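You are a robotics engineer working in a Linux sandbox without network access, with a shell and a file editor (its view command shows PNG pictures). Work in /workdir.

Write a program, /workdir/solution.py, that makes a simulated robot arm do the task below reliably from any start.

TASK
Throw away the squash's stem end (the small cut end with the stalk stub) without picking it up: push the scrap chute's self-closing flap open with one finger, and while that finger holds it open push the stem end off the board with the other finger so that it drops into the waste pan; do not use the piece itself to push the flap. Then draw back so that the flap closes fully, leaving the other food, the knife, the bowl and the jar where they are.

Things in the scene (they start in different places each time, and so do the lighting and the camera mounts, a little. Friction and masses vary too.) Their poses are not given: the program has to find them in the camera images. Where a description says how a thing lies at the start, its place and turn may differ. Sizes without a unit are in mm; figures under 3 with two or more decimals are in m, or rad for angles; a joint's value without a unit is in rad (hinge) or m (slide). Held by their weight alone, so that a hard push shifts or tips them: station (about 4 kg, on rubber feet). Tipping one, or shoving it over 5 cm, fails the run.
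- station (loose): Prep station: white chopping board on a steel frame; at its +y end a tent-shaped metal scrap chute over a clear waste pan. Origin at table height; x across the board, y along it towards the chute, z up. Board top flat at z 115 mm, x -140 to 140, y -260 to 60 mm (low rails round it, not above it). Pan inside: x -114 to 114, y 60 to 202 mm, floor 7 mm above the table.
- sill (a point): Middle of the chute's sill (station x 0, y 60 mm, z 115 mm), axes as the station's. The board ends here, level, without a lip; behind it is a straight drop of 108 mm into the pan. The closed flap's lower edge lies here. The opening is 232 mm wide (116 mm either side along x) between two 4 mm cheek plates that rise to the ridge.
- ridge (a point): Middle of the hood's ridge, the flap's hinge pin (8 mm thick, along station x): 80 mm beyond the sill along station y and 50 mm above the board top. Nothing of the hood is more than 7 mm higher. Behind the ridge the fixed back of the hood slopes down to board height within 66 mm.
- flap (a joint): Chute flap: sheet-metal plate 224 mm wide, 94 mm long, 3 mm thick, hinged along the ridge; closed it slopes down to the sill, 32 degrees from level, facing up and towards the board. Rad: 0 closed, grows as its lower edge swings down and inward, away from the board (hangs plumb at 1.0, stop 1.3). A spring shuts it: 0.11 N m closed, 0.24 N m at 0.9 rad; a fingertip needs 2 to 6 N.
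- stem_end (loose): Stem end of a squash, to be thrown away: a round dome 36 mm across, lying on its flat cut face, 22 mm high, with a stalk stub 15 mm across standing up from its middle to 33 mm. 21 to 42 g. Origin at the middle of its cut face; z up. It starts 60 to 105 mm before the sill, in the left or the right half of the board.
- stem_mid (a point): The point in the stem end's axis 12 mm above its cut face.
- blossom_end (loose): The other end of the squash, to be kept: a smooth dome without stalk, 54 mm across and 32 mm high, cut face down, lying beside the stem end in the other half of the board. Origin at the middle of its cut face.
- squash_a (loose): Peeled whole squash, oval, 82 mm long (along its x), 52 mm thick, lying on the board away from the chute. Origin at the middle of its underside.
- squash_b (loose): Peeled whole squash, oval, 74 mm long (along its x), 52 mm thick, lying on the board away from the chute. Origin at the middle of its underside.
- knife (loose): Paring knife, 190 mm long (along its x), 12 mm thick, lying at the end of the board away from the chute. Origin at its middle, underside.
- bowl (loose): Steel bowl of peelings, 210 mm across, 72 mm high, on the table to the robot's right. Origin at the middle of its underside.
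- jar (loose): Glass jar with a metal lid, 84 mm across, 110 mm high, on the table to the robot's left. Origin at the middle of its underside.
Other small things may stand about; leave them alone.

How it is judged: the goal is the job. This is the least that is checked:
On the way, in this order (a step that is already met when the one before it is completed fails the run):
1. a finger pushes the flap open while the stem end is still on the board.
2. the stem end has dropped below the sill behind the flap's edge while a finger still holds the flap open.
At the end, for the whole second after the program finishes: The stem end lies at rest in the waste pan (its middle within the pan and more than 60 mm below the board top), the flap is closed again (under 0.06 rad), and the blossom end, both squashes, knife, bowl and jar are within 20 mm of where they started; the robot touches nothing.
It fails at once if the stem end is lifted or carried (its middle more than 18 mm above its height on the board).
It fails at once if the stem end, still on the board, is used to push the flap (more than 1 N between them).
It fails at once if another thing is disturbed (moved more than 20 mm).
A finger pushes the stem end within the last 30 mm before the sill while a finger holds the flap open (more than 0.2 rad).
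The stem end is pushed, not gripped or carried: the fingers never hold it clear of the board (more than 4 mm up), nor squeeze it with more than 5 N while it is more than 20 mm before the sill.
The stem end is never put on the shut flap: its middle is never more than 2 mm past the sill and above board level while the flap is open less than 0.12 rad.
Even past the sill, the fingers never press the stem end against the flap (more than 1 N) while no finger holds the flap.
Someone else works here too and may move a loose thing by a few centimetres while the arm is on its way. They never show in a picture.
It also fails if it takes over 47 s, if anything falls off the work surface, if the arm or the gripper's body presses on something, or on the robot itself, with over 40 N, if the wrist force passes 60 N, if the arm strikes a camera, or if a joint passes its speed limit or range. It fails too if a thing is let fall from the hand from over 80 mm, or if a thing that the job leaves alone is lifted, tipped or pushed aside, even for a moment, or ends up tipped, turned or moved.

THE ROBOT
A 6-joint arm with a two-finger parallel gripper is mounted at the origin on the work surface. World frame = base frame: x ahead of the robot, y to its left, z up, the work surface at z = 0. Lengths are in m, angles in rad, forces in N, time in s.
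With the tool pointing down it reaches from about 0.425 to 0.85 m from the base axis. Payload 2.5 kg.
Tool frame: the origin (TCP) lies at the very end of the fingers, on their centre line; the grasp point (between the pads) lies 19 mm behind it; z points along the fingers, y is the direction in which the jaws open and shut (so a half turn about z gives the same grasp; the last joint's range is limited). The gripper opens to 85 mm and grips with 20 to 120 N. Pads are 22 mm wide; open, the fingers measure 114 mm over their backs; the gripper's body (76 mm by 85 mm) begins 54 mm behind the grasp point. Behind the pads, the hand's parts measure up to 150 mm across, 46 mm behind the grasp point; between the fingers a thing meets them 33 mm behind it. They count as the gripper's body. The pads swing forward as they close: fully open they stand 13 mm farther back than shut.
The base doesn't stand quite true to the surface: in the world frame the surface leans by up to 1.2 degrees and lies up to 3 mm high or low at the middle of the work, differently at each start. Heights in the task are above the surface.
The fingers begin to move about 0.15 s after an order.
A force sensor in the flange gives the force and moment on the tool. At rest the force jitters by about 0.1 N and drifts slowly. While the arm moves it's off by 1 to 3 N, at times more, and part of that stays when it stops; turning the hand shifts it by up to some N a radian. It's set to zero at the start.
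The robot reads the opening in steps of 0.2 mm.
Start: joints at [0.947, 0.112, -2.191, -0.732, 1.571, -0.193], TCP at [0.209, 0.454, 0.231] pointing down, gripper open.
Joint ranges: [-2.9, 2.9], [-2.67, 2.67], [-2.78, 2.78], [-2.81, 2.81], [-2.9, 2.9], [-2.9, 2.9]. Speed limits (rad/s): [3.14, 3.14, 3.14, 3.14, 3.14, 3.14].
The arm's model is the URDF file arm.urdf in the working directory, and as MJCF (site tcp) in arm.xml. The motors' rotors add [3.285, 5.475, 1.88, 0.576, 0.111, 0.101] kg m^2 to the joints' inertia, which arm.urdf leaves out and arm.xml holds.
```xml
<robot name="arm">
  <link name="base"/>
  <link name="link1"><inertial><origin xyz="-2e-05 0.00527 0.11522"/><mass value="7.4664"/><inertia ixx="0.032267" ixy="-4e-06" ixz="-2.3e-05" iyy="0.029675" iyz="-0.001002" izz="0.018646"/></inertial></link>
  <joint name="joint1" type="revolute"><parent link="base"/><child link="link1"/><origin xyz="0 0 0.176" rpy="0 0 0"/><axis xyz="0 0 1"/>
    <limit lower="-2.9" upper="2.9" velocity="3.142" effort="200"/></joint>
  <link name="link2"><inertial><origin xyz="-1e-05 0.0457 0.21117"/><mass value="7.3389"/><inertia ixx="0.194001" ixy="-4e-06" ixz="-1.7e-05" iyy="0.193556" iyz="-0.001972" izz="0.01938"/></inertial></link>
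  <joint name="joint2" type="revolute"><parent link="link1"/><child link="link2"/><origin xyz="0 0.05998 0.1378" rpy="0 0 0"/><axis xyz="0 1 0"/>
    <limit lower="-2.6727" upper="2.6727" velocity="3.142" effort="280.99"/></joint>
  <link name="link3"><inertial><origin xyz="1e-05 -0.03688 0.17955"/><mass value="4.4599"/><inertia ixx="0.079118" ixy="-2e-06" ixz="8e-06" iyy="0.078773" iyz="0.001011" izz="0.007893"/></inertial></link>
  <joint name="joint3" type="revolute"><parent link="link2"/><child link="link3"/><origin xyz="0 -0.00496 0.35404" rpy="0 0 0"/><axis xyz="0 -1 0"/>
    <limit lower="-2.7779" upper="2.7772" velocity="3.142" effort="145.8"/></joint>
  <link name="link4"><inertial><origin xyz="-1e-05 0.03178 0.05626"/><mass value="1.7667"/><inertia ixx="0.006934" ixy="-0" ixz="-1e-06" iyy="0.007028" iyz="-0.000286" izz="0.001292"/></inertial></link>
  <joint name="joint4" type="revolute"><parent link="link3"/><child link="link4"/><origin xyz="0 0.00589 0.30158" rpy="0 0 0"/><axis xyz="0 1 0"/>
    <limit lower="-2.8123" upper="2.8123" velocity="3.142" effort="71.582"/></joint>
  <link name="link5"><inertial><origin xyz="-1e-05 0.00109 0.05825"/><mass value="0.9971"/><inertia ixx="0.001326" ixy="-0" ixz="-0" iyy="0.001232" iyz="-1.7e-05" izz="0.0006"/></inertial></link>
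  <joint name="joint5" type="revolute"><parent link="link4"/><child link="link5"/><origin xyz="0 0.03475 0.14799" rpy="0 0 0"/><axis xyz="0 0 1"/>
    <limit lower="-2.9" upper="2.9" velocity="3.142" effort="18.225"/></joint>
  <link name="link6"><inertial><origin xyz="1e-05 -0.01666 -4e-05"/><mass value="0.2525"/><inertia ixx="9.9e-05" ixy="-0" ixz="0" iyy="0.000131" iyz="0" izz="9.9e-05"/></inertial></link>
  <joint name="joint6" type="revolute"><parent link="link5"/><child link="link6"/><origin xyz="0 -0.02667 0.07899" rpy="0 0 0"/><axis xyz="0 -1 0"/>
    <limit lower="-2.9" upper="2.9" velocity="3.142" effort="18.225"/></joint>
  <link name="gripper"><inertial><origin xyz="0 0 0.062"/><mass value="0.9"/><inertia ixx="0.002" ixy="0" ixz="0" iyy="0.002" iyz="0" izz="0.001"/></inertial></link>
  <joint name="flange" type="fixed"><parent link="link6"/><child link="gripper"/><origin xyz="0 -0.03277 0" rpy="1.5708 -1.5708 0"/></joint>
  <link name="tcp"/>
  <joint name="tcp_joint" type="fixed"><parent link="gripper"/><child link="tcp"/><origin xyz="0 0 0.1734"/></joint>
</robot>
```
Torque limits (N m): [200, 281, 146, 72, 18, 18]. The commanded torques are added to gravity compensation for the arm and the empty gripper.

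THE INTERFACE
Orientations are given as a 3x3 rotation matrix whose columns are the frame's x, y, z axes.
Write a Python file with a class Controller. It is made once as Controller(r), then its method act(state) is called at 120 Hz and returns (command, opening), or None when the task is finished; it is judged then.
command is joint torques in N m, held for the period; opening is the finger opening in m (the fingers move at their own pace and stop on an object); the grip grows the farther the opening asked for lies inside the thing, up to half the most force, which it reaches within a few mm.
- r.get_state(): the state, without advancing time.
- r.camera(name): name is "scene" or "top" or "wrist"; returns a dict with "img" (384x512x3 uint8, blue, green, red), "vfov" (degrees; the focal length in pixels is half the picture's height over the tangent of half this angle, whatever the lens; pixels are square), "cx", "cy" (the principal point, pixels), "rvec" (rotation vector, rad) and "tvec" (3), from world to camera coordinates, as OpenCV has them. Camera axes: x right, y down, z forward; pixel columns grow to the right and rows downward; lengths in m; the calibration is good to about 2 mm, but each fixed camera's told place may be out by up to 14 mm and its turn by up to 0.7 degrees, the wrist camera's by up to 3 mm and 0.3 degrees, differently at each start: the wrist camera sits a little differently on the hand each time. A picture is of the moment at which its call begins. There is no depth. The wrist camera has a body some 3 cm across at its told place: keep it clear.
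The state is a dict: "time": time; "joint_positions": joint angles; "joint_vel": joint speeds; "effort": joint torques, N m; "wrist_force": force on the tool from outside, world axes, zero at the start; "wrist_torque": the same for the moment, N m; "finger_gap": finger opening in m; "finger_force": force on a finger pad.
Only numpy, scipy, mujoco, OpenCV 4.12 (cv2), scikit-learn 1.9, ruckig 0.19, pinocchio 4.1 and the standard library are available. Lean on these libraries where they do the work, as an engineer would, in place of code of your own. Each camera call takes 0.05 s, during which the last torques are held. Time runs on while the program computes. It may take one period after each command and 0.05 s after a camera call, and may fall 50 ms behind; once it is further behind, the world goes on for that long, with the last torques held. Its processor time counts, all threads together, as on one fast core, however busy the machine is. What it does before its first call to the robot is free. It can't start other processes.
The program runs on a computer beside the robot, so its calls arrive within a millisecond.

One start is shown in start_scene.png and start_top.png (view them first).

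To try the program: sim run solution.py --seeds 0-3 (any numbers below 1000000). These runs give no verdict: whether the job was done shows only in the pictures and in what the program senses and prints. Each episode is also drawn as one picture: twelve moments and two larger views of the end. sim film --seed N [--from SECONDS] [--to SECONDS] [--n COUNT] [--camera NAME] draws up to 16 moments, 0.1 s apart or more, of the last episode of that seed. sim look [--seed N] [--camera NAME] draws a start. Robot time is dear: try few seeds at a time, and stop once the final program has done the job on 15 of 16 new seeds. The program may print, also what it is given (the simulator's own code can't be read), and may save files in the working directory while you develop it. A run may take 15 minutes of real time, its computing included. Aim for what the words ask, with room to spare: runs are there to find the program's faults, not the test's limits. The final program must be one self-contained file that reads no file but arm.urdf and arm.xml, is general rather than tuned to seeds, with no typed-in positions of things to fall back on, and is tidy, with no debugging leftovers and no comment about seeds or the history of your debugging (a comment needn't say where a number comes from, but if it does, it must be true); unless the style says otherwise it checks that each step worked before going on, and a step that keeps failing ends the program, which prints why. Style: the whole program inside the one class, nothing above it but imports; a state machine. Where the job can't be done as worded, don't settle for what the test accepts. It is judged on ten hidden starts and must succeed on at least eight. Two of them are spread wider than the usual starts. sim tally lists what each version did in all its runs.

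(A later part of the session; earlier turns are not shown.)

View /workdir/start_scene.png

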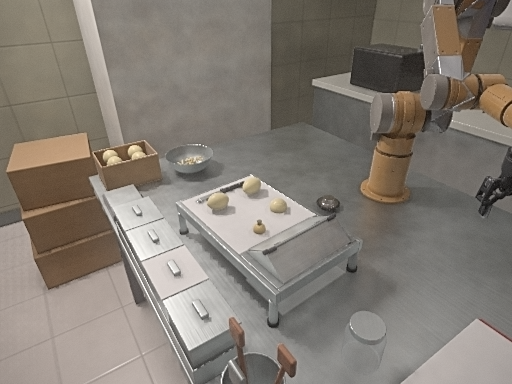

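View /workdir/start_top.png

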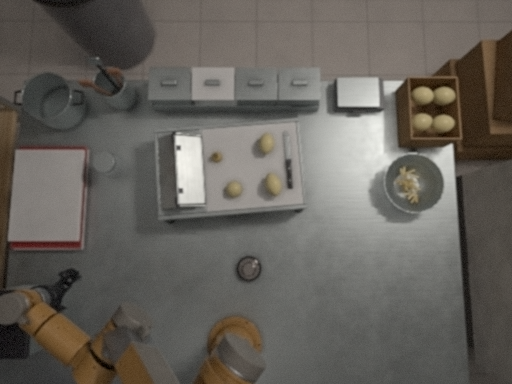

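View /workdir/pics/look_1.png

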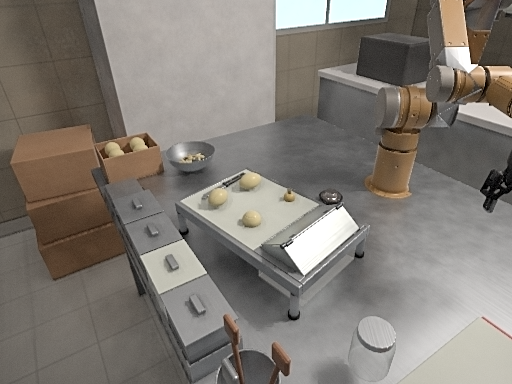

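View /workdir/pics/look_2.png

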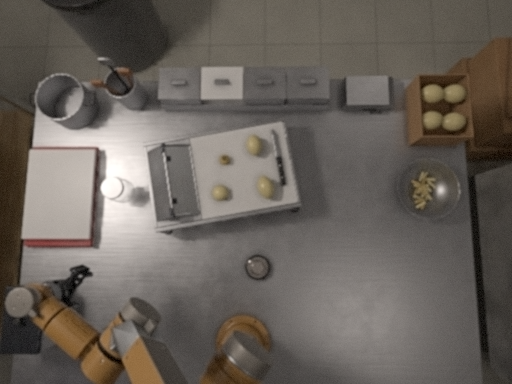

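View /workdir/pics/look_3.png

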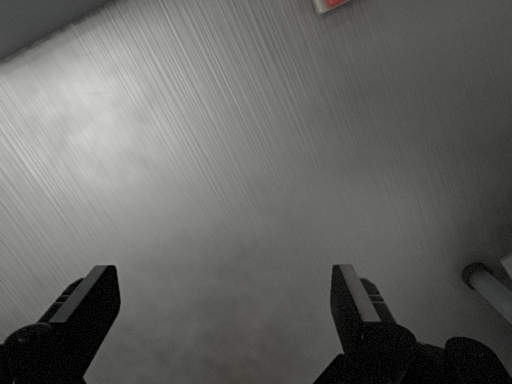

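```bash
mkdir -p /workdir/dev/data; cd /workdir; cat > dev/probe.py <<'E'
import numpy as np, mujoco, cv2, pickle, time
from scipy.spatial.transform import Rotation as Rot
class Controller:
    def __init__(s,r):
        s.r=r; s.m=mujoco.MjModel.from_xml_path('arm.xml'); s.m.opt.gravity[:]=0; s.d=mujoco.MjData(s.m)
        s.st=r.get_state(); s.q=np.array(s.st['joint_positions']); s.v=np.zeros(6); s.a=np.zeros(6); s.I=np.zeros(6); s.g=.085
        s.pics=[]; s.log=[]; s.gen=s.run()
    def fk(s,q):
        s.d.qpos[:]=q; mujoco.mj_kinematics(s.m,s.d); mujoco.mj_comPos(s.m,s.d)
        return s.d.site_xpos[0].copy(), s.d.site_xmat[0].reshape(3,3).copy()
    def ik(s,p,R,q):
        q=q.copy(); J=np.zeros((6,6))
        for i in range(100):
            pp,RR=s.fk(q); e=np.r_[p-pp,cv2.Rodrigues(R@RR.T)[0].ravel()]
            if abs(e).max()<1e-5: break
            mujoco.mj_jacSite(s.m,s.d,J[:3],J[3:],0); dq=np.linalg.solve(J.T@J+1e-5*np.eye(6),J.T@e); q+=dq*min(1,.3/abs(dq).max())
        return q
    def move(s,p,R):
        q0=s.q.copy(); q1=s.ik(np.array(p),R,q0); print(q1.round(2)); T=max(1.,abs(q1-q0).max()*1.1); t0=s.st['time']
        while s.st['time']-t0<T+.4:
            u=min(1,(s.st['time']-t0)/T); d=q1-q0
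            s.q=q0+d*(10*u**3-15*u**4+6*u**5); s.v=d*30*u*u*(1-u)**2/T; s.a=d*(60*u-180*u*u+120*u**3)/T/T
            yield
    def snap(s,n):
        st=s.r.get_state(); c=s.r.camera(n); c['name']=n; c['st']=st; c['tool']=s.fk(st['joint_positions']); s.pics.append(c)
        Rc=cv2.Rodrigues(np.array(c['rvec']))[0]; pc=-Rc.T@np.array(c['tvec']); p,R=c['tool']
        print(n,c['vfov'],c['cx'],c['cy'],pc.round(4),(R.T@(pc-p)).round(4),(R.T@Rc.T).round(3).tolist(), st['finger_gap'])
    def run(s):
        for n in ('top','scene','wrist'):
            s.snap(n); yield
        print(s.fk(s.q))
        A=np.diag([1.,-1,-1]); B=np.diag([-1.,1,-1])
        if s.fk(s.q)[1][0,0]<0: A,B=B,A
        yield from s.move([.3,.42,.36],s.fk(s.q)[1])
        for p,R in (([.55,.06,.38],A),([.55,.06,.28],A),([.55,.02,.21],A),([.55,.06,.28],A),([.55,.06,.28],Rot.from_euler('z',np.pi/2).as_matrix()@A)):
            yield from s.move(p,R); s.snap('wrist'); yield
            s.snap('scene'); yield
        pickle.dump((s.pics,s.log),open('dev/data/probe_%d.pkl'%int(s.pics[0]['img'].sum()%100000),'wb'))
    def act(s,st):
        s.st=st
        try: next(s.gen)
        except StopIteration: return None
        st=s.r.get_state()
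        q=np.array(st['joint_positions']); v=np.array(st['joint_vel']); e=s.q-q
        s.I+=e/120
        s.d.qpos[:]=q; s.d.qvel[:]=v; s.d.qacc[:]=s.a+900*e+55*(s.v-v)+5000*s.I; mujoco.mj_inverse(s.m,s.d)
        s.log.append(np.r_[st['time'],s.q,q,s.v,v,s.d.qfrc_inverse,st['wrist_force']])
        return s.d.qfrc_inverse.copy(), s.g
E
sim run dev/probe.py --seeds 1
```

```text
seed 1: ran (11.19 s)
  peaks (forces smoothed over 0.04 s; joint_speed as a share of its limit): {'wrist_N': 3.02, 'joint_speed': 0.54}
  printed:
    top 55.010844676495836 258.66919427880805 187.4256712632371 [ 0.3726 -0.0565  1.3241] [-0.409   0.3593 -1.0941] [[-0.902, -0.428, 0.054], [0.432, -0.893, 0.127], [-0.006, 0.137, 0.99]] 0.08533
    scene 58.3430042491729 257.3575220882027 194.75289016022157 [1.0399 0.6944 0.689 ] [ 0.5627  0.6534 -0.4761] [[0.129, 0.552, -0.824], [-0.992, 0.076, -0.104], [0.005, 0.83, 0.558]] 0.08533
    wrist 55.214880804241865 254.66439463977446 191.42650760975485 [0.2502 0.5222 0.3646] [ 0.0813  0.0092 -0.1414] [[0.001, -0.95, -0.313], [1.0, 0.0, 0.001], [-0.001, -0.313, 0.95]] 0.08533
    (array([0.20638163, 0.45026354, 0.22457977]), array([[ 0.41830505,  0.90825201, -0.00995812],
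           [ 0.9081541 , -0.41841057, -0.01373751],
           [-0.0166437 , -0.00329704, -0.99985605]]))
    [ 0.77 -0.02 -1.83 -0.22  1.57 -0.37]
    [-0.07  0.06 -1.69 -0.18  1.57 -0.07]
    wrist 55.214880804241865 254.66439463977446 191.42650760975485 [0.6314 0.0505 0.5214] [ 0.0813  0.0092 -0.1413] [[0.001, -0.95, -0.313], [1.0, 0.0, 0.001], [-0.001, -0.313, 0.95]] 0.085008
    scene 58.3430042491729 257.3575220882027 194.75289016022157 [1.0399 0.6944 0.689 ] [ 0.4893 -0.6352 -0.3085] [[-0.847, 0.292, -0.444], [-0.531, -0.458, 0.713], [0.005, 0.84, 0.543]] 0.085008
    [-0.07  0.16 -1.93 -0.52  1.57 -0.07]
    wrist 55.214880804241865 254.66439463977446 191.42650760975485 [0.6313 0.0508 0.4214] [ 0.0813  0.0092 -0.1414] [[0.001, -0.95, -0.313], [1.0, 0.0, 0.001], [-0.001, -0.313, 0.95]] 0.085008
    scene 58.3430042491729 257.3575220882027 194.75289016022157 [1.0399 0.6944 0.689 ] [ 0.4898 -0.6345 -0.409 ] [[-0.847, 0.292, -0.444], [-0.531, -0.459, 0.712], [0.004, 0.839, 0.543]] 0.085008
    [-0.14  0.28 -2.06 -0.77  1.57 -0.14]
    wrist 55.214880804241865 254.66439463977446 191.42650760975485 [0.6313 0.0107 0.3514] [ 0.0813  0.0092 -0.1414] [[0.001, -0.95, -0.313], [1.0, 0.0, 0.001], [-0.001, -0.313, 0.95]] 0.085008
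    scene 58.3430042491729 257.3575220882027 194.75289016022157 [1.0399 0.6944 0.689 ] [ 0.49   -0.6743 -0.4793] [[-0.847, 0.292, -0.444], [-0.532, -0.459, 0.712], [0.004, 0.839, 0.544]] 0.085008
    [-0.07  0.16 -1.93 -0.52  1.57 -0.07]
    wrist 55.214880804241865 254.66439463977446 191.42650760975485 [0.6313 0.0509 0.4214] [ 0.0813  0.0092 -0.1414] [[0.001, -0.95, -0.313], [1.0, 0.0, 0.001], [-0.001, -0.313, 0.95]] 0.085008
    scene 58.3430042491729 257.3575220882027 194.75289016022157 [1.0399 0.6944 0.689 ] [ 0.4899 -0.6344 -0.4088] [[-0.847, 0.292, -0.444], [-0.532, -0.458, 0.712], [0.005, 0.839, 0.543]] 0.085008
    [-0.07  0.16 -1.93 -0.52  1.57 -1.64]
    wrist 55.214880804241865 254.66439463977446 191.42650760975485 [0.5591 0.1414 0.4213] [ 0.0813  0.0092 -0.1414] [[0.001, -0.95, -0.313], [1.0, 0.0, 0.001], [-0.001, -0.313, 0.95]] 0.085008
    scene 58.3430042491729 257.3575220882027 194.75289016022157 [1.0399 0.6944 0.689 ] [ 0.6341  0.4903 -0.409 ] [[0.532, 0.458, -0.712], [-0.847, 0.293, -0.445], [0.005, 0.839, 0.543]] 0.085008
seed 1 drawn, picture: /workdir/pics/film_1_1.png
1 run
```

```bash
cd /workdir; cat > dev/v.py <<'E'
import pickle,glob,cv2,numpy as np
p,l=pickle.load(open(glob.glob('dev/data/probe_*')[0],'rb'))
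w=[c['img'] for c in p if c['name']=='wrist'][1:]
w=[cv2.resize(i,None,fx=1.8,fy=1.8,interpolation=cv2.INTER_CUBIC) for i in w]
cv2.imwrite('pics/a.png',np.vstack([np.hstack(w[:2]),np.hstack([w[2],w[4]])]))
l=np.array(l); np.set_printoptions(precision=2,suppress=True,linewidth=200)
for r in l[::20]: print(r[0].round(2),(r[1:7]-r[7:13])*1e3,r[13:19],r[25:31],r[31:])
E
python dev/v.py; python -c "import matplotlib"
```

View /workdir/pics/a.png

View /workdir/pics/film_1_1.png

```text
0.05 [ 0.01 -0.04  0.07 -0.06  0.    0.01] [0. 0. 0. 0. 0. 0.] [ 0.19 -0.59  0.14 -0.1  -0.   -0.01] [ 0.09 -0.12  0.02]
0.32 [-0.66 -0.9   1.2   2.55 -0.21 -2.83] [-0.08 -0.06  0.16  0.22 -0.   -0.08] [ -7.44 -12.79   8.53   3.02  -0.14  -0.53] [-0.43  0.52 -0.43]
0.48 [-0.15 -0.32  0.47  1.59 -0.66 -1.68] [-0.25 -0.19  0.5   0.69 -0.   -0.25] [ -6.62 -11.24   7.94   3.22  -0.25  -0.48] [ 0.1   1.61 -1.06]
0.65 [ 0.01 -0.02  0.18  0.86 -1.42 -0.45] [-0.34 -0.26  0.68  0.94 -0.01 -0.34] [-3.83 -8.8   4.63  2.59 -0.42 -0.42] [ 0.34  1.25 -1.69]
0.82 [ 0.01  0.06  0.09  0.16 -0.42 -0.1 ] [-0.29 -0.22  0.58  0.8  -0.   -0.29] [-0.58 -1.72 -0.85  1.6  -0.3  -0.33] [ 0.62  1.83 -0.7 ]
0.98 [ 0.01  0.02 -0.02 -0.59 -0.13  0.13] [-0.13 -0.1   0.26  0.36 -0.   -0.13] [ 1.57  1.74 -3.29  0.76 -0.28 -0.28] [ 0.77 -0.02  0.9 ]
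1.15 [-0.06 -0.19  0.14 -0.82 -0.11  0.21] [-0.   -0.    0.01  0.01 -0.   -0.  ] [-1.77 -4.12  1.46  1.29 -0.32 -0.33] [ 0.6   0.62 -0.47]
1.32 [ 0.11  0.2  -0.44 -0.81 -0.08  0.18] [-0. -0.  0.  0. -0. -0.] [-2.55 -5.04  1.82  1.15 -0.36 -0.34] [0.29 0.63 0.28]
1.48 [ 0.12  0.13 -0.37 -0.84 -0.08  0.18] [-0. -0.  0.  0. -0. -0.] [-2.1  -4.12  1.51  0.6  -0.34 -0.32] [0.33 0.23 0.27]
1.65 [-0.85  0.59  0.2  -0.79 -0.37  1.35] [-0.12  0.01  0.02  0.01  0.    0.04] [-18.35   6.46   4.53   0.42  -0.57   0.18] [-2.16  2.21 -0.29]
1.82 [-0.01  0.65  0.59  1.17  0.43  4.8 ] [-0.84  0.09  0.14  0.04  0.    0.31] [-25.8    8.01   4.82   1.61  -0.61   0.6 ] [-2.75  3.37  0.82]
1.98 [0.17 0.11 0.08 0.58 1.47 1.54] [-1.45  0.15  0.25  0.07  0.01  0.54] [-16.     6.47   3.33   1.82  -0.28   0.51] [-2.66  1.64  0.77]
2.15 [0.1  0.09 0.02 0.13 3.07 0.4 ] [-1.49  0.15  0.25  0.07  0.01  0.55] [1.93 2.8  1.47 1.82 0.4  0.38] [-1.19  2.19 -0.68]
2.32 [-0.09  0.13  0.02 -0.05  1.77 -0.07] [-0.91  0.09  0.16  0.04  0.    0.34] [15.4   1.78  0.3   1.69  0.59  0.23] [-2.41 -1.84  0.98]
2.48 [-0.29  0.1  -0.02 -0.09 -0.08 -0.32] [-0.17  0.02  0.03  0.01  0.    0.06] [11.49  2.16  1.34  1.6   0.53  0.24] [-4.86 -1.46 -0.16]
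2.65 [ 0.49 -0.04 -0.17 -0.09 -0.61 -0.32] [-0.  0.  0.  0.  0.  0.] [-1.31  3.81  2.59  1.45  0.24  0.35] [-5.59  0.41  0.41]
2.82 [ 0.62 -0.04 -0.17 -0.1  -0.67 -0.3 ] [-0.  0.  0.  0.  0.  0.] [-0.81  5.55  2.01  1.39  0.17  0.31] [-6.15  0.55 -0.33]
3.08 [ 0.59 -0.07 -0.14 -0.11 -0.68 -0.3 ] [-0.  0.  0.  0.  0.  0.] [1.16 4.26 1.86 1.38 0.14 0.3 ] [-5.91  0.51 -0.29]
3.25 [ 0.51  0.18 -1.91 -4.39 -0.69 -0.29] [ 0.    0.05 -0.13 -0.18 -0.    0.  ] [ 2.62 11.07 -6.93 -2.74  0.07  0.27] [-4.68  0.66  0.04]
3.42 [ 0.12  0.11 -0.91 -2.19 -0.7  -0.31] [ 0.    0.14 -0.35 -0.49 -0.    0.  ] [ 2.31 10.35 -6.84 -2.54  0.01  0.25] [-4.48  0.78  1.8 ]
3.58 [-0.04  0.18 -0.36 -0.66 -0.7  -0.31] [ 0.    0.19 -0.45 -0.64 -0.    0.  ] [ 2.6   7.75 -3.59 -2.08 -0.06  0.22] [-5.92  0.12 -0.77]
3.75 [-0.09  0.18 -0.19 -0.09 -0.69 -0.32] [ 0.    0.15 -0.37 -0.52 -0.    0.  ] [ 2.1   3.21 -0.53 -1.4  -0.14  0.19] [-4.13  0.5  -0.45]
3.92 [-0.06  0.16 -0.06  0.4  -0.68 -0.3 ] [ 0.    0.06 -0.15 -0.21 -0.    0.  ] [ 2.32  1.97  0.7  -0.89 -0.2   0.17] [-5.8   0.38 -0.46]
4.08 [-0.08  0.12 -0.06  0.56 -0.67 -0.3 ] [ 0.  0. -0. -0. -0.  0.] [ 1.74  6.43 -2.67 -1.45 -0.28  0.13] [-5.82  0.49 -0.14]
4.25 [-0.07 -0.14  0.29  0.58 -0.67 -0.3 ] [ 0.  0. -0. -0. -0.  0.] [ 1.12  4.53 -1.84 -1.22 -0.37  0.11] [-5.71 -0.08 -0.33]
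4.42 [-0.08 -0.14  0.24  0.6  -0.21 -0.29] [ 0.  0. -0. -0. -0.  0.] [ 1.45  4.35 -1.72 -0.91 -0.31  0.08] [-5.96  0.12 -0.11]
4.68 [-0.38  0.16 -0.18 -0.1   0.09 -0.57] [-0.01  0.02 -0.02 -0.04  0.   -0.01] [-4.62 10.32 -4.3  -2.05 -0.43 -0.05] [-6.07  0.17 -0.15]
4.85 [-0.49 -0.09 -0.18 -1.    0.48 -3.48] [-0.07  0.12 -0.13 -0.25  0.   -0.07] [-5.19 11.12 -5.21 -2.39 -0.35 -0.43] [-4.88 -0.03  1.34]
5.02 [-0.09 -0.14 -0.01 -0.64  0.51 -1.22] [-0.13  0.22 -0.22 -0.44  0.   -0.13] [-3.51  8.16 -3.5  -2.4  -0.26 -0.39] [-5.11  0.16  1.82]
5.18 [-0.03 -0.03  0.01 -0.31  0.58 -0.18] [-0.13  0.22 -0.23 -0.45  0.   -0.13] [-2.42  4.12 -1.74 -1.87 -0.19 -0.34] [-5.56  0.13  0.92]
5.35 [-0.02 -0.02  0.01  0.1   0.62  0.02] [-0.08  0.14 -0.14 -0.28  0.   -0.08] [-0.92 -0.04 -0.63 -1.31 -0.11 -0.33] [-5.54 -1.35 -0.08]
5.52 [-0.06  0.05  0.07  0.35  0.59  0.09] [-0.02  0.03 -0.03 -0.05  0.   -0.02] [-1.25  1.07 -0.29 -1.36 -0.04 -0.33] [-5.32  0.06  0.32]
5.68 [ 0.03 -0.04  0.12  0.45  0.54  0.08] [-0.  0. -0. -0.  0. -0.] [-2.87  5.2  -2.22 -1.37 -0.01 -0.35] [-5.48  0.47  0.32]
5.85 [ 0.07 -0.08  0.15  0.46  0.55  0.07] [-0.  0. -0. -0.  0. -0.] [-2.09  5.5  -2.43 -1.12  0.06 -0.34] [-5.55 -0.03  0.43]
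6.12 [ 0.02 -0.07  0.17  0.45  0.54  0.07] [-0.  0. -0. -0.  0. -0.] [-2.49  4.39 -1.8  -0.98  0.1  -0.33] [-5.79  0.13  0.43]
6.28 [ 1.15 -1.56  1.75  4.07  0.7   2.33] [ 0.04 -0.07  0.07  0.13  0.    0.04] [  6.33 -13.11   5.36   2.38   0.3    0.18] [-6.32 -0.2  -1.57]
6.45 [ 0.38 -0.54  0.81  2.06  0.63  4.31] [ 0.11 -0.18  0.18  0.36  0.    0.11] [  4.19 -11.61   4.93   2.21   0.33   0.42] [-4.98 -0.55 -1.36]
6.62 [ 0.09 -0.15  0.28  0.62  0.53  1.18] [ 0.14 -0.23  0.24  0.47  0.    0.14] [ 3.19 -7.49  3.45  1.92  0.38  0.37] [-5.65  0.27 -0.97]
6.78 [ 0.02 -0.05  0.09  0.03  0.49  0.15] [ 0.11 -0.19  0.19  0.38  0.    0.11] [ 1.67 -2.21  1.16  1.44  0.39  0.33] [-5.91  0.6  -0.51]
6.95 [ 0.01 -0.04 -0.04 -0.28 -0.25 -0.05] [ 0.05 -0.08  0.08  0.16  0.    0.05] [ 0.98 -1.11  0.27  1.13  0.31  0.32] [-5.99  0.6   0.68]
7.12 [ 0.05 -0.11  0.03 -0.43 -0.21 -0.09] [ 0. -0.  0.  0.  0.  0.] [ 2.86 -5.35  2.3   1.49  0.31  0.34] [-5.69 -0.64 -0.39]
7.28 [-0.04  0.11 -0.19 -0.44 -0.17 -0.11] [ 0. -0.  0.  0.  0.  0.] [ 2.81 -5.36  1.94  1.25  0.3   0.34] [-5.41 -0.98 -0.38]
7.45 [-0.05  0.09 -0.18 -0.44 -0.19 -0.11] [ 0. -0.  0.  0.  0.  0.] [ 2.52 -4.97  1.89  1.05  0.28  0.34] [-5.64 -0.78 -0.18]
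7.72 [-0.06  0.09 -0.18 -0.44 -0.2  -1.29] [ 0.    0.    0.    0.    0.   -0.05] [ 1.52 -3.    1.25  0.94  0.24 -0.18] [-5.67 -0.67  0.11]
7.88 [-0.05  0.09 -0.19 -0.45 -0.19 -4.97] [ 0.    0.    0.    0.    0.   -0.39] [ 1.93 -3.42  1.05  0.75  0.22 -0.71] [-5.06 -0.64 -0.56]
8.05 [-0.06  0.09 -0.18 -0.44 -0.19 -1.78] [ 0.    0.    0.    0.    0.   -0.89] [ 1.88 -2.55  0.84  0.45  0.21 -0.79] [-5.82  0.34 -0.72]
8.22 [-0.06  0.11 -0.18 -0.44 -0.19 -0.98] [ 0.    0.    0.    0.    0.   -1.34] [ 1.39 -2.32  0.25  0.26  0.17 -0.83] [-3.7   0.15 -2.1 ]
8.38 [-0.05  0.09 -0.17 -0.44 -0.19 -0.59] [ 0.    0.    0.    0.    0.   -1.64] [ 1.21 -1.54 -0.09  0.14  0.15 -0.74] [-2.61 -0.15  0.34]
8.55 [-0.05  0.11 -0.17 -0.44 -0.2  -0.31] [ 0.   0.   0.   0.   0.  -1.7] [ 1.3  -1.41 -0.31 -0.1   0.14 -0.6 ] [-1.42  0.09  0.25]
8.72 [-0.07  0.09 -0.16 -0.43 -0.18  0.03] [ 0.    0.    0.    0.    0.   -1.51] [ 0.09 -0.22 -0.86 -0.3   0.12 -0.43] [-0.22  0.44 -1.04]
8.88 [-0.05  0.1  -0.16 -0.43 -0.19  0.44] [ 0.    0.    0.    0.    0.   -1.12] [ 0.68  0.76 -1.35 -0.46  0.08 -0.25] [ 0.92  0.35 -0.53]
9.05 [-0.05  0.09 -0.18 -0.41 -0.17  0.64] [ 0.    0.    0.    0.    0.   -0.62] [ 0.18  0.76 -1.52 -0.68  0.06 -0.17] [ 2.47  1.73 -0.28]
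9.22 [-0.05  0.09 -0.17 -0.43 -0.19  0.76] [ 0.    0.    0.    0.    0.   -0.18] [-0.22  1.83 -2.02 -0.87  0.05 -0.17] [1.85 2.06 0.33]
9.38 [-0.05  0.1  -0.18 -0.44 -0.21  0.57] [ 0.  0.  0.  0.  0. -0.] [-0.54  2.24 -2.16 -1.08  0.03 -0.35] [ 1.27  2.57 -0.28]
9.55 [-0.03  0.09 -0.11 -0.43 -0.2   0.56] [ 0.  0.  0.  0.  0. -0.] [-0.76  2.7  -2.5  -1.28 -0.01 -0.3 ] [ 1.6   2.89 -0.27]
9.72 [-0.06  0.1  -0.06 -0.42 -0.19  0.55] [ 0.  0.  0.  0.  0. -0.] [-0.07  3.14 -2.29 -1.48 -0.02 -0.25] [1.6  2.8  0.05]
Traceback (most recent call last):
  File "<string>", line 1, in <module>
    import matplotlib
ModuleNotFoundError: No module named 'matplotlib'
```

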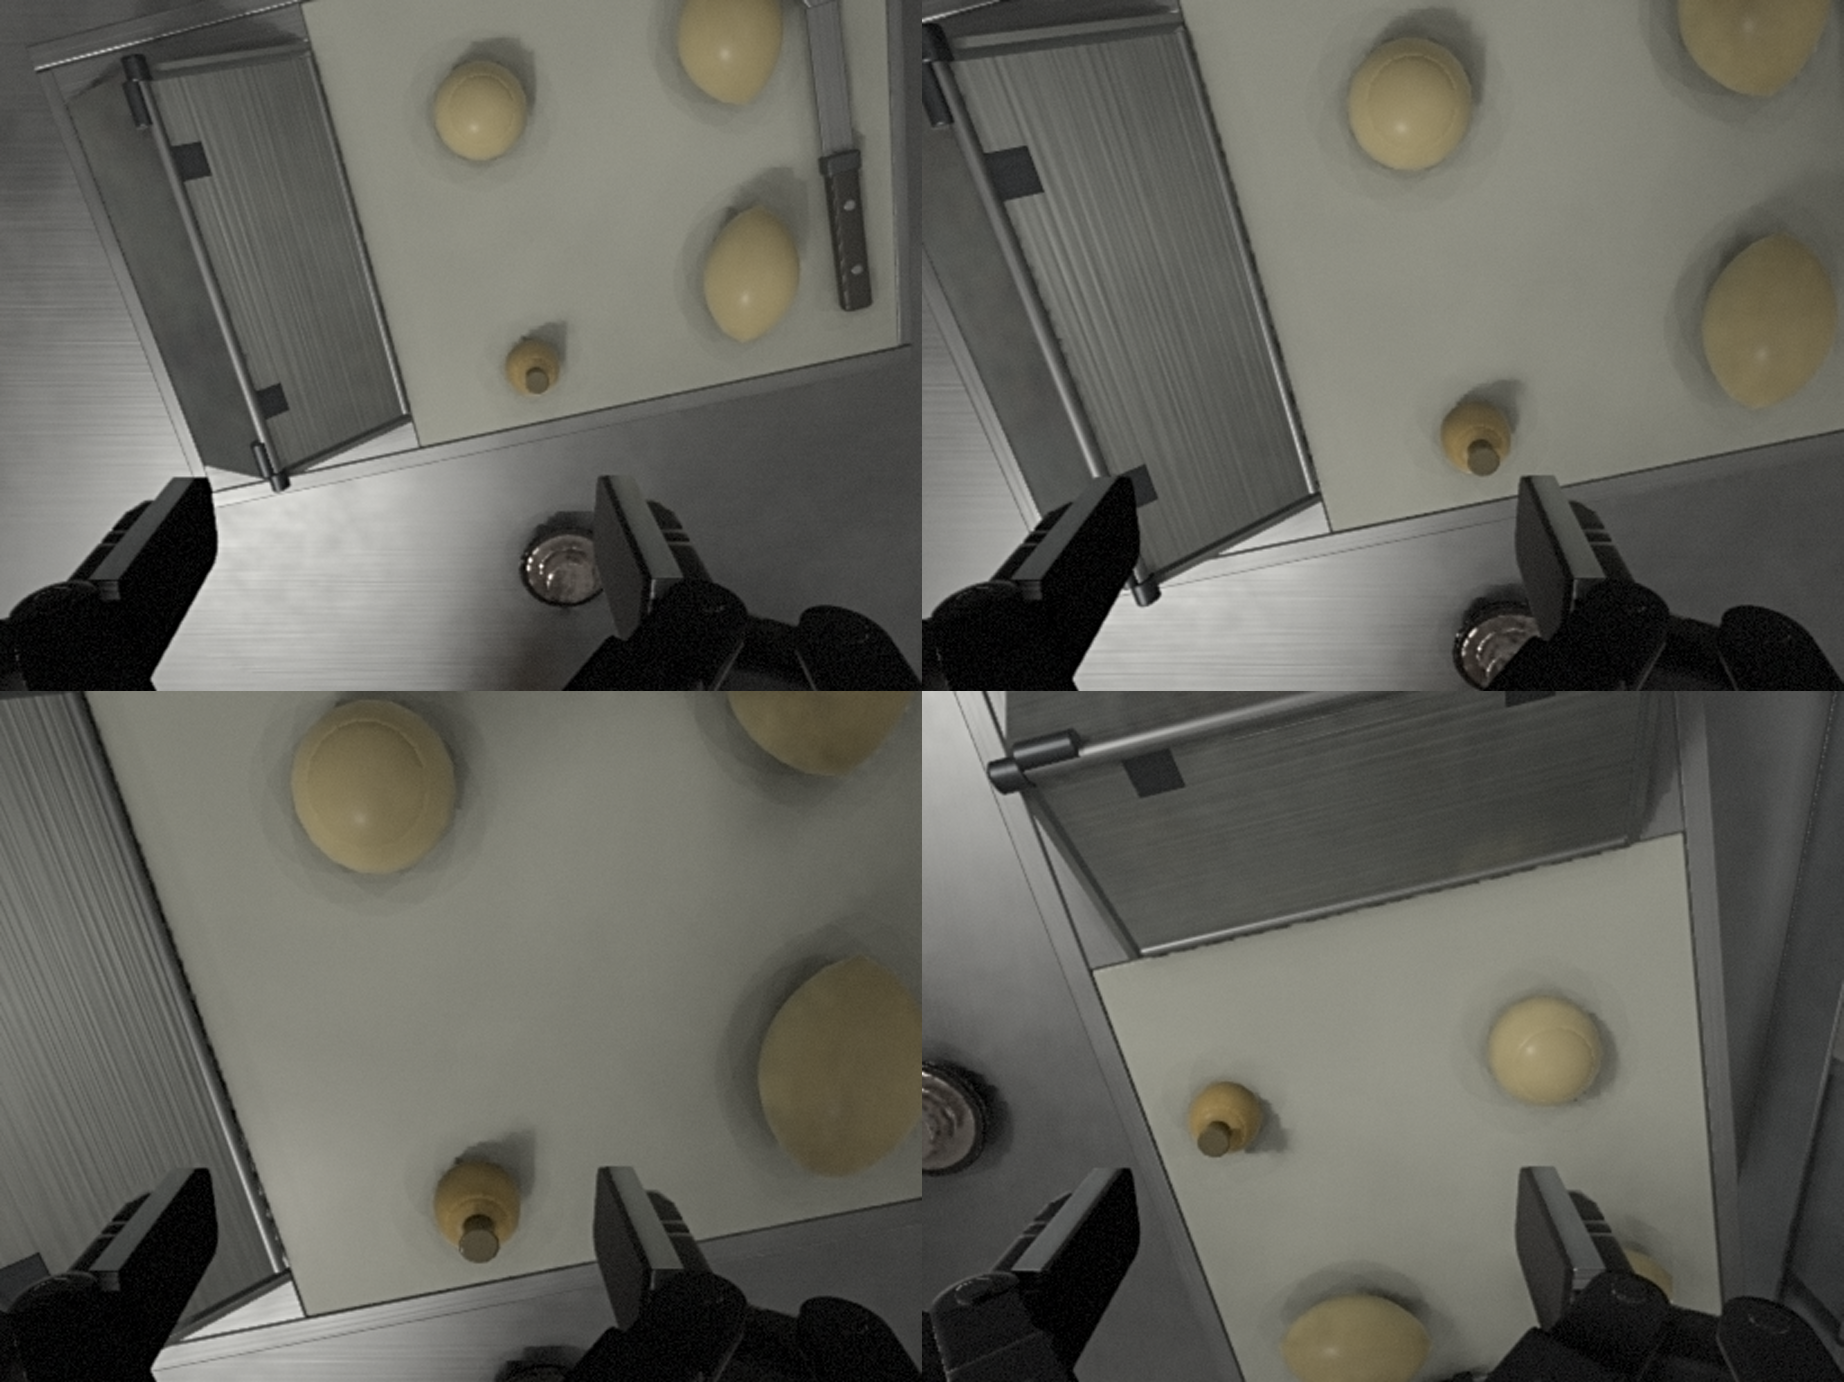

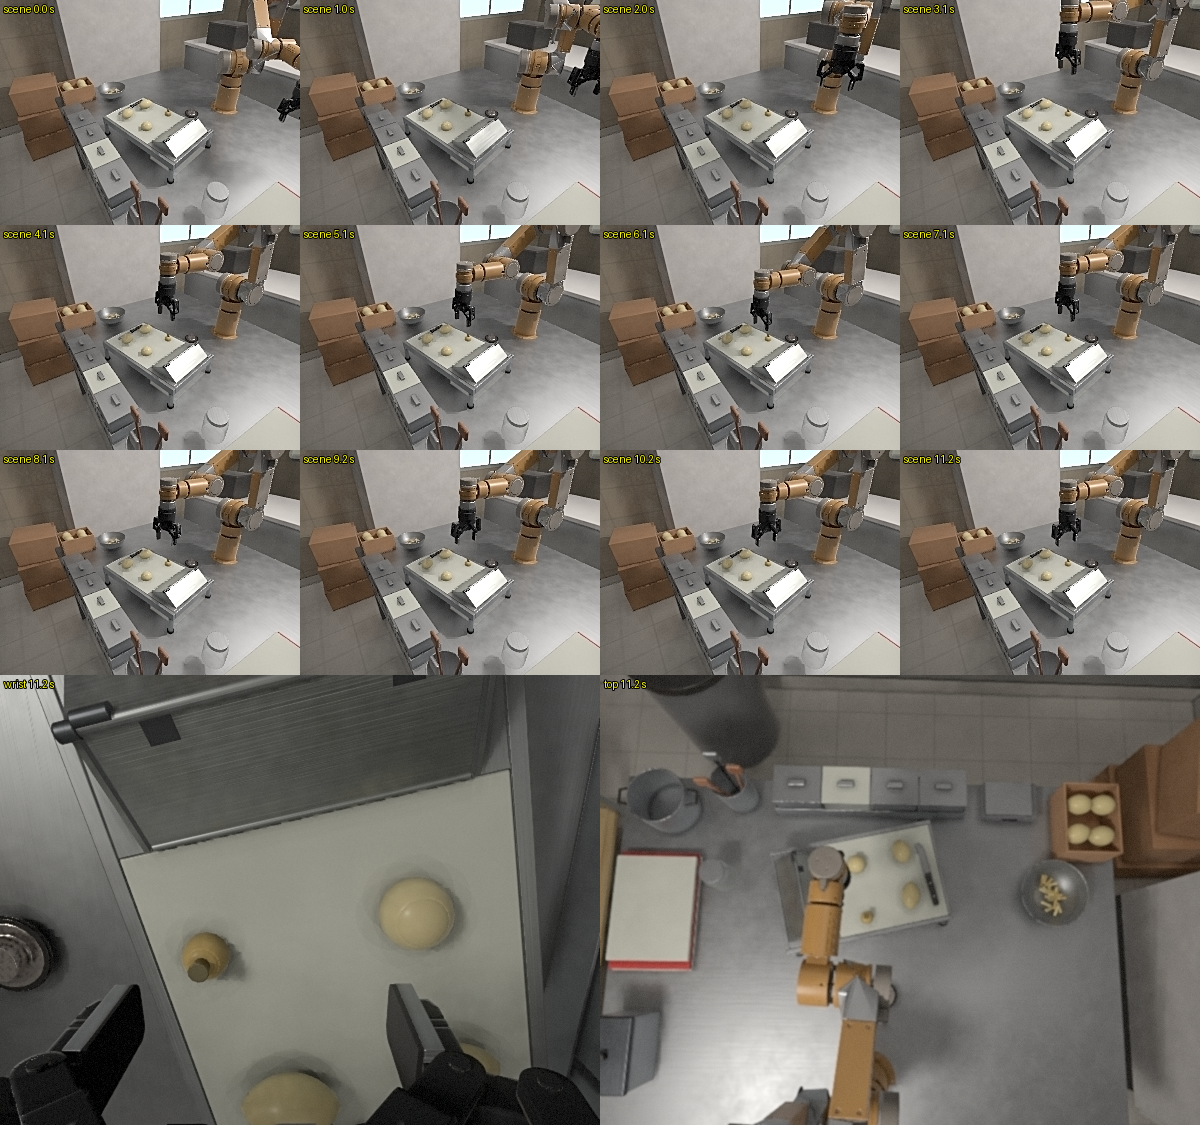

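```bash
cd /workdir; mkdir -p dev/top; time for s in $(seq 0 29); do f=$(sim look --seed $s --camera top | awk '{print $2}'); cp $f dev/top/$s.png; done
python - <<'E'
import cv2,numpy as np
im=[cv2.resize(cv2.imread(f'dev/top/{s}.png')[90:270,110:350],None,fx=1.4,fy=1.4,interpolation=cv2.INTER_CUBIC) for s in range(30)]
cv2.imwrite('pics/a.png',np.vstack([np.hstack(im[i:i+5]) for i in range(0,30,5)]))
import pickle,glob
p,l=pickle.load(open(glob.glob('dev/data/probe_*')[0],'rb'))
w=[c['img'] for c in p if c['name']=='wrist']
g=lambda i:cv2.resize((255*(i/255.)**.5).astype(np.uint8)[240:],None,fx=3.5,fy=3.5,interpolation=cv2.INTER_CUBIC)
cv2.imwrite('pics/b.png',np.vstack([g(w[0]),g(w[1])]))
E
```

View /workdir/pics/a.png

View /workdir/pics/b.png

```text

real	0m38.225s
user	0m0.806s
sys	0m0.256s
```

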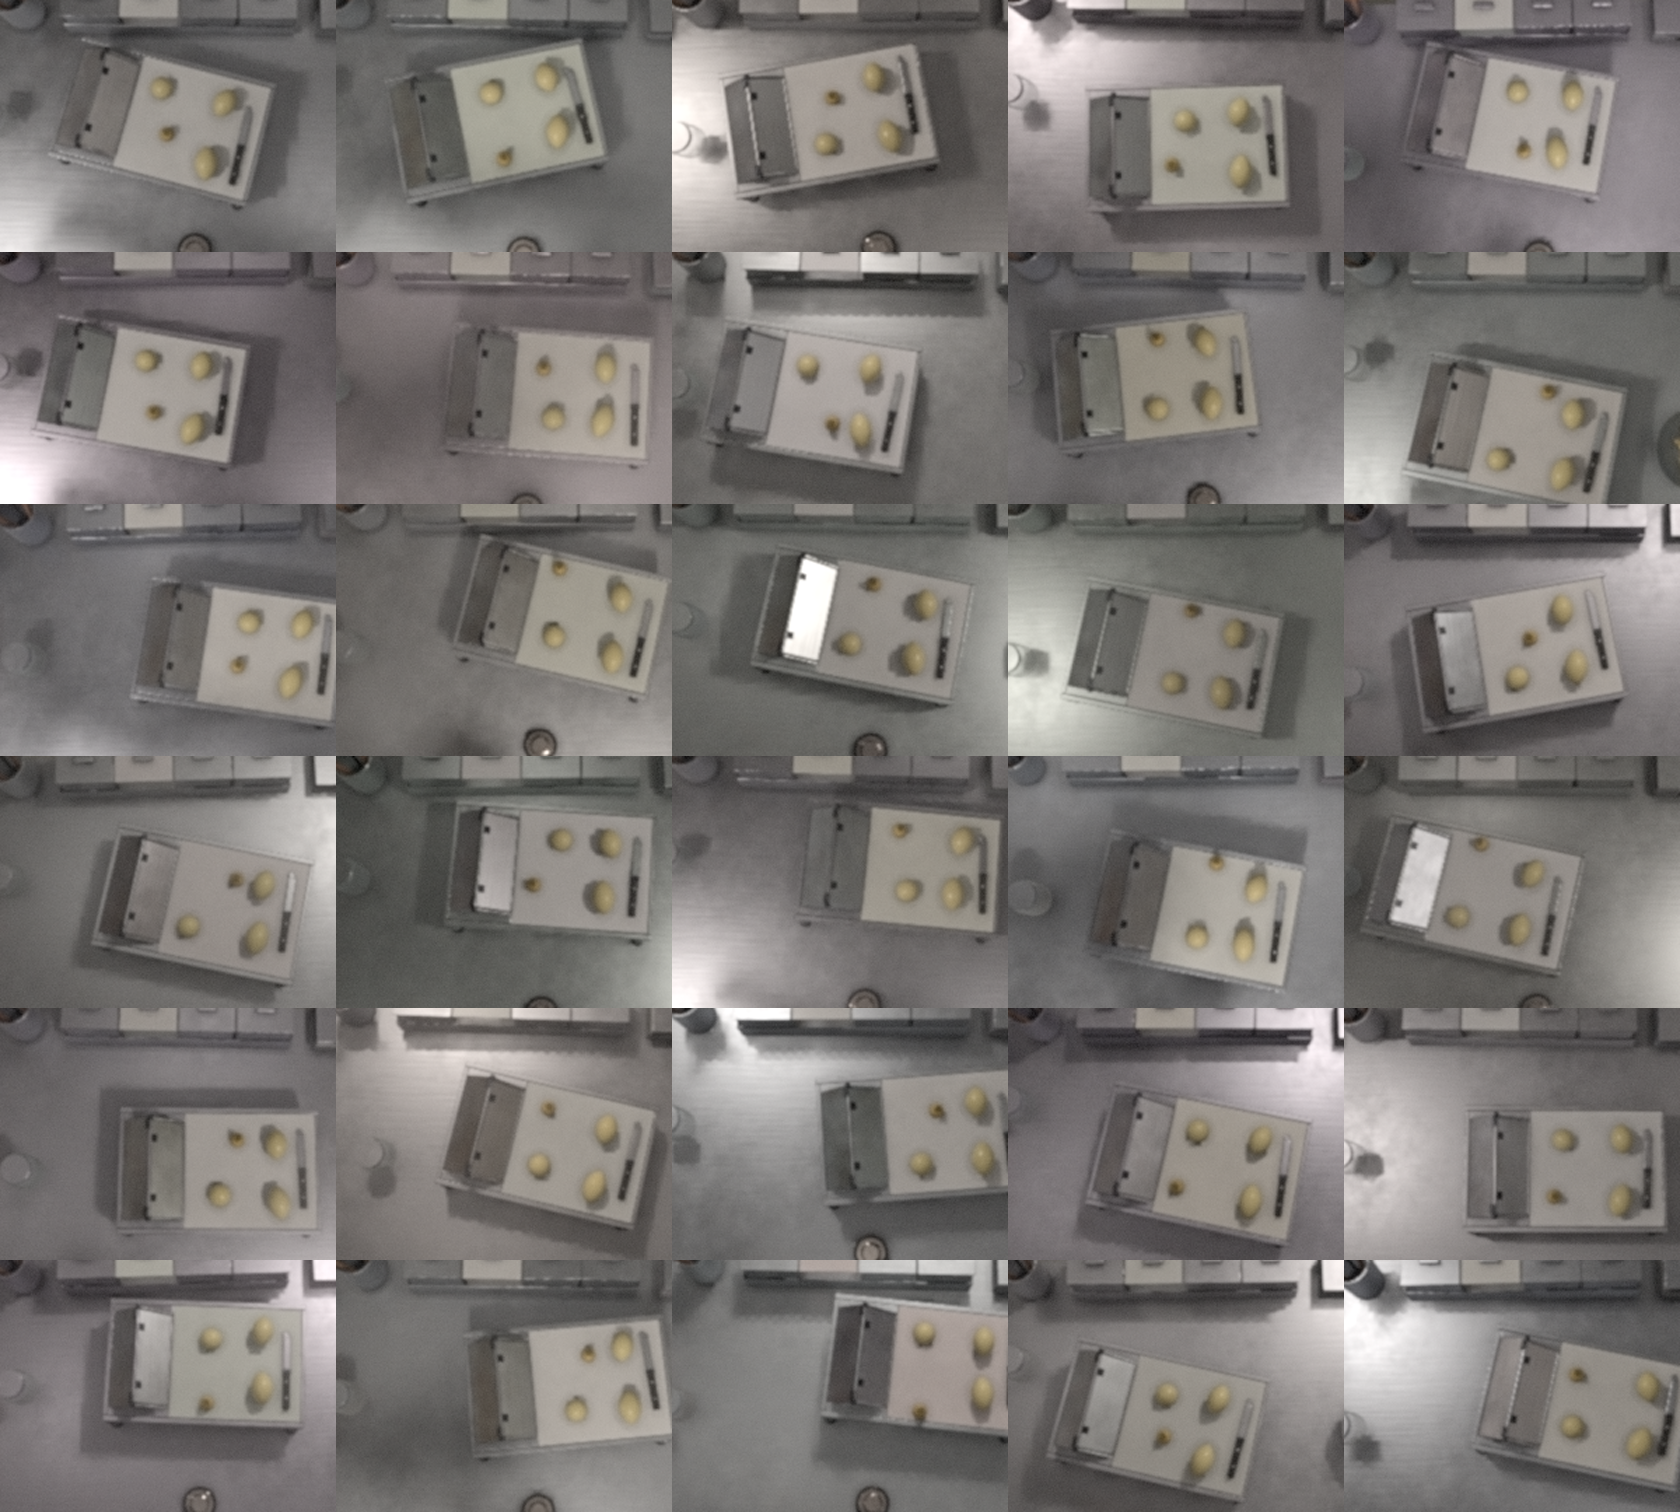

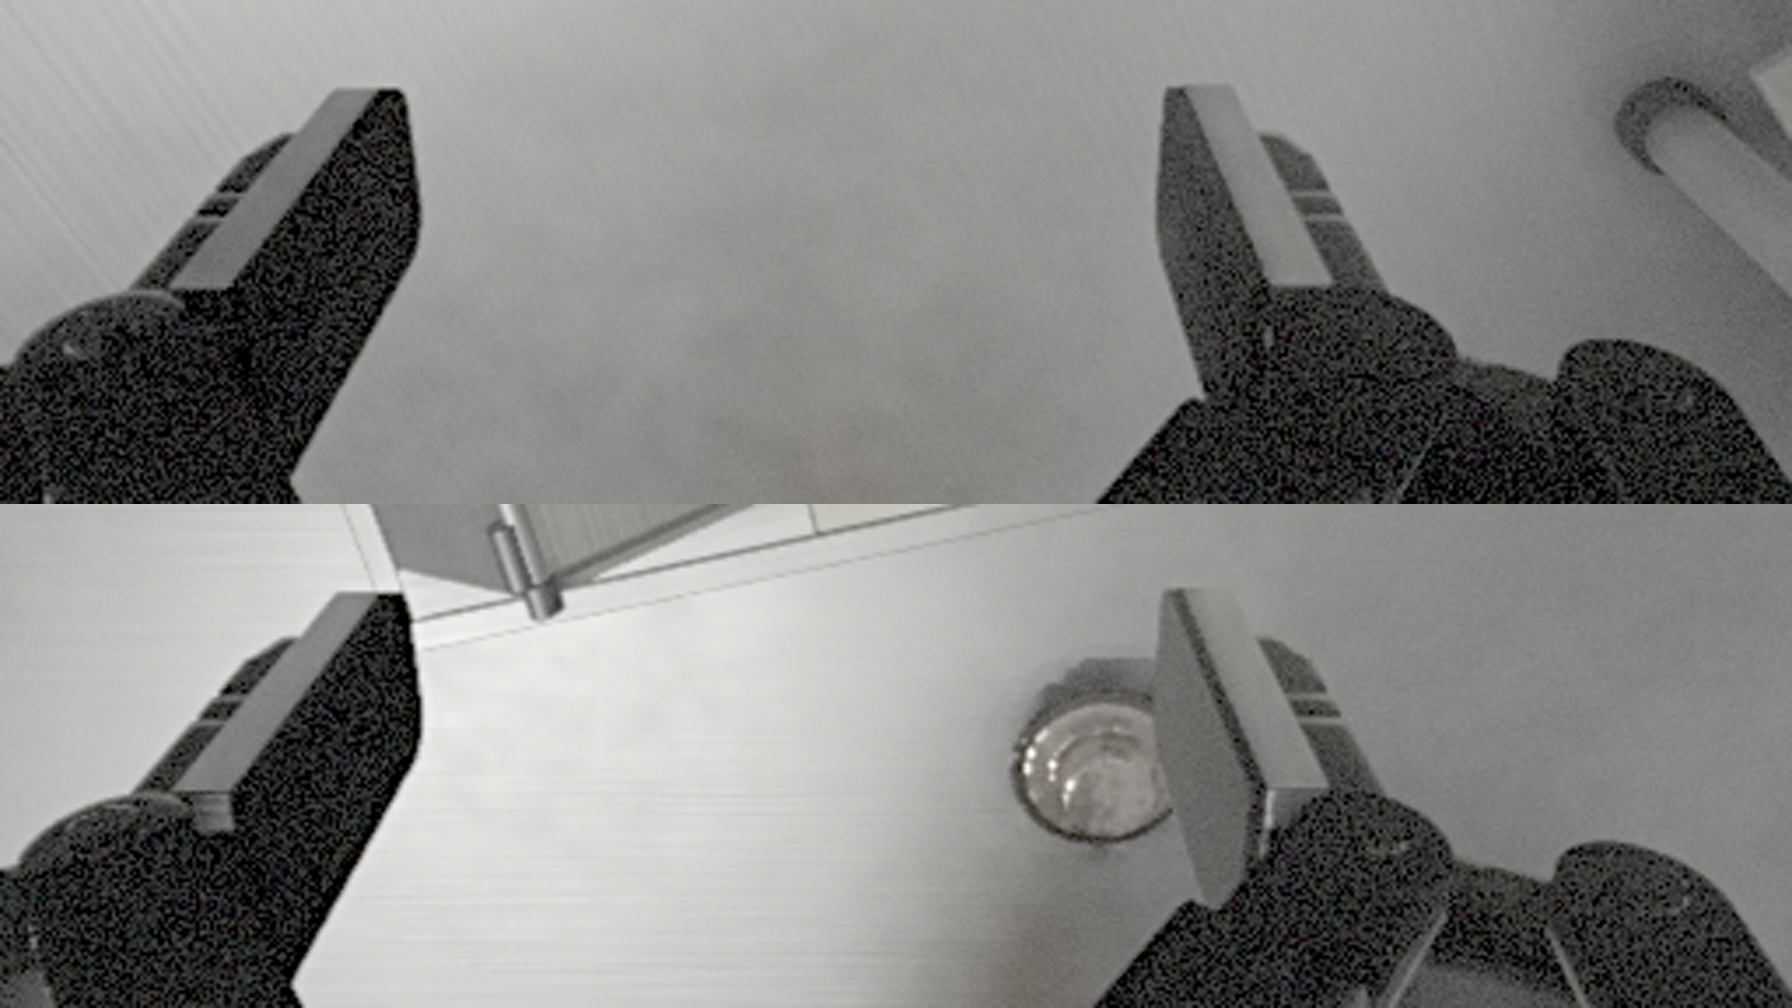

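```bash
cd /workdir; cat > dev/geo.py <<'E'
import numpy as np, cv2
from scipy.interpolate import PchipInterpolator
prof=np.array([(0,0),(8,0),(8,15),(14.5,18),(31,47),(32.5,52),(27,104),(0,50)],float)
def ev(yr,z,a,g):
    a=np.radians(a); e=np.array([np.cos(a),np.sin(a)]); b=np.array([-np.sin(a),np.cos(a)]); o=np.array([yr,z])
    F=o+np.outer(g+prof[:,0],e)+np.outer(prof[:,1],b); R=o-np.outer(prof[:,0],e)+np.outer(prof[:,1],b)
    d=np.array([80,50])-F[1]; L=np.hypot(*d); phi=np.arctan2(d[1],d[0])+1.5/L
    cl=-cv2.pointPolygonTest(F.astype('f4'),(80.,50.),True)-4
    sill=R[1,1] if R[1,0]<0 else -cv2.pointPolygonTest(R.astype('f4'),(0.,0.),True)
    th=phi-np.radians(32)
    return f'yr {yr:6.1f} a {np.degrees(a):4.1f} g {g:4.1f} tip {F[1].round(1)} theta {th:.2f} throat {80-94*np.cos(phi)-1.5:.1f} N {(0.11+.144*th)/L*1e3:.1f} ridge {cl:.1f} board {sill:.1f}'
K=np.array([(-43,4,5,84),(-15,4.2,8,67),(12,4.5,16,45),(46,3,27,18)])
P=PchipInterpolator(K[:,0],K)
for y in np.linspace(-43,46,16): print(ev(*P(y)))
E
python dev/geo.py; python - <<'E'
import pickle,glob,cv2,numpy as np
p,l=pickle.load(open(glob.glob('dev/data/probe_*')[0],'rb'))
cv2.imwrite('pics/a.png',np.hstack([p[0]['img'],cv2.imread('dev/top/1.png')]))
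E
```

View /workdir/pics/a.png

```text
yr  -43.0 a  5.0 g 84.0 tip [48.6 12. ] theta 0.35 throat 20.9 N 3.3 ridge 11.9 board 3.3
yr  -37.1 a  5.2 g 80.9 tip [51.4 12.1] theta 0.40 throat 24.3 N 3.5 ridge 9.6 board 3.3
yr  -31.1 a  5.7 g 77.5 tip [53.9 12.6] theta 0.44 throat 27.3 N 3.8 ridge 8.0 board 3.3
yr  -25.2 a  6.5 g 73.8 tip [56.1 13.3] theta 0.47 throat 29.9 N 4.1 ridge 6.8 board 3.2
yr  -19.3 a  7.3 g 69.9 tip [58.  14.1] theta 0.50 throat 32.3 N 4.3 ridge 6.0 board 3.1
yr  -13.3 a  8.3 g 65.8 tip [59.7 14.9] theta 0.53 throat 34.5 N 4.6 ridge 5.4 board 3.1
yr   -7.4 a  9.7 g 61.3 tip [60.9 15.9] theta 0.54 throat 35.6 N 4.8 ridge 5.6 board 2.9
yr   -1.5 a 11.5 g 56.3 tip [61.6 17.2] theta 0.54 throat 35.8 N 5.0 ridge 6.6 board 2.8
yr    4.5 a 13.5 g 51.3 tip [62.1 18.3] theta 0.54 throat 35.7 N 5.2 ridge 7.6 board 2.6
yr   10.4 a 15.5 g 46.3 tip [62.7 19. ] theta 0.55 throat 36.3 N 5.3 ridge 8.4 board 3.6
yr   16.3 a 17.3 g 41.5 tip [63.6 19.2] theta 0.57 throat 37.9 N 5.5 ridge 8.7 board 8.9
yr   22.3 a 19.2 g 36.8 tip [64.5 19.1] theta 0.59 throat 40.2 N 5.6 ridge 8.9 board 14.5
yr   28.2 a 21.1 g 32.0 tip [65.6 18.5] theta 0.63 throat 43.0 N 5.8 ridge 8.9 board 17.7
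yr   34.1 a 23.0 g 27.3 tip [66.7 17.6] theta 0.66 throat 46.4 N 5.9 ridge 8.8 board 20.0
yr   40.1 a 25.0 g 22.7 tip [67.8 16.4] theta 0.71 throat 50.3 N 5.9 ridge 8.6 board 22.3
yr   46.0 a 27.0 g 18.0 tip [69.2 14.8] theta 0.75 throat 54.5 N 5.9 ridge 8.5 board 24.1
```

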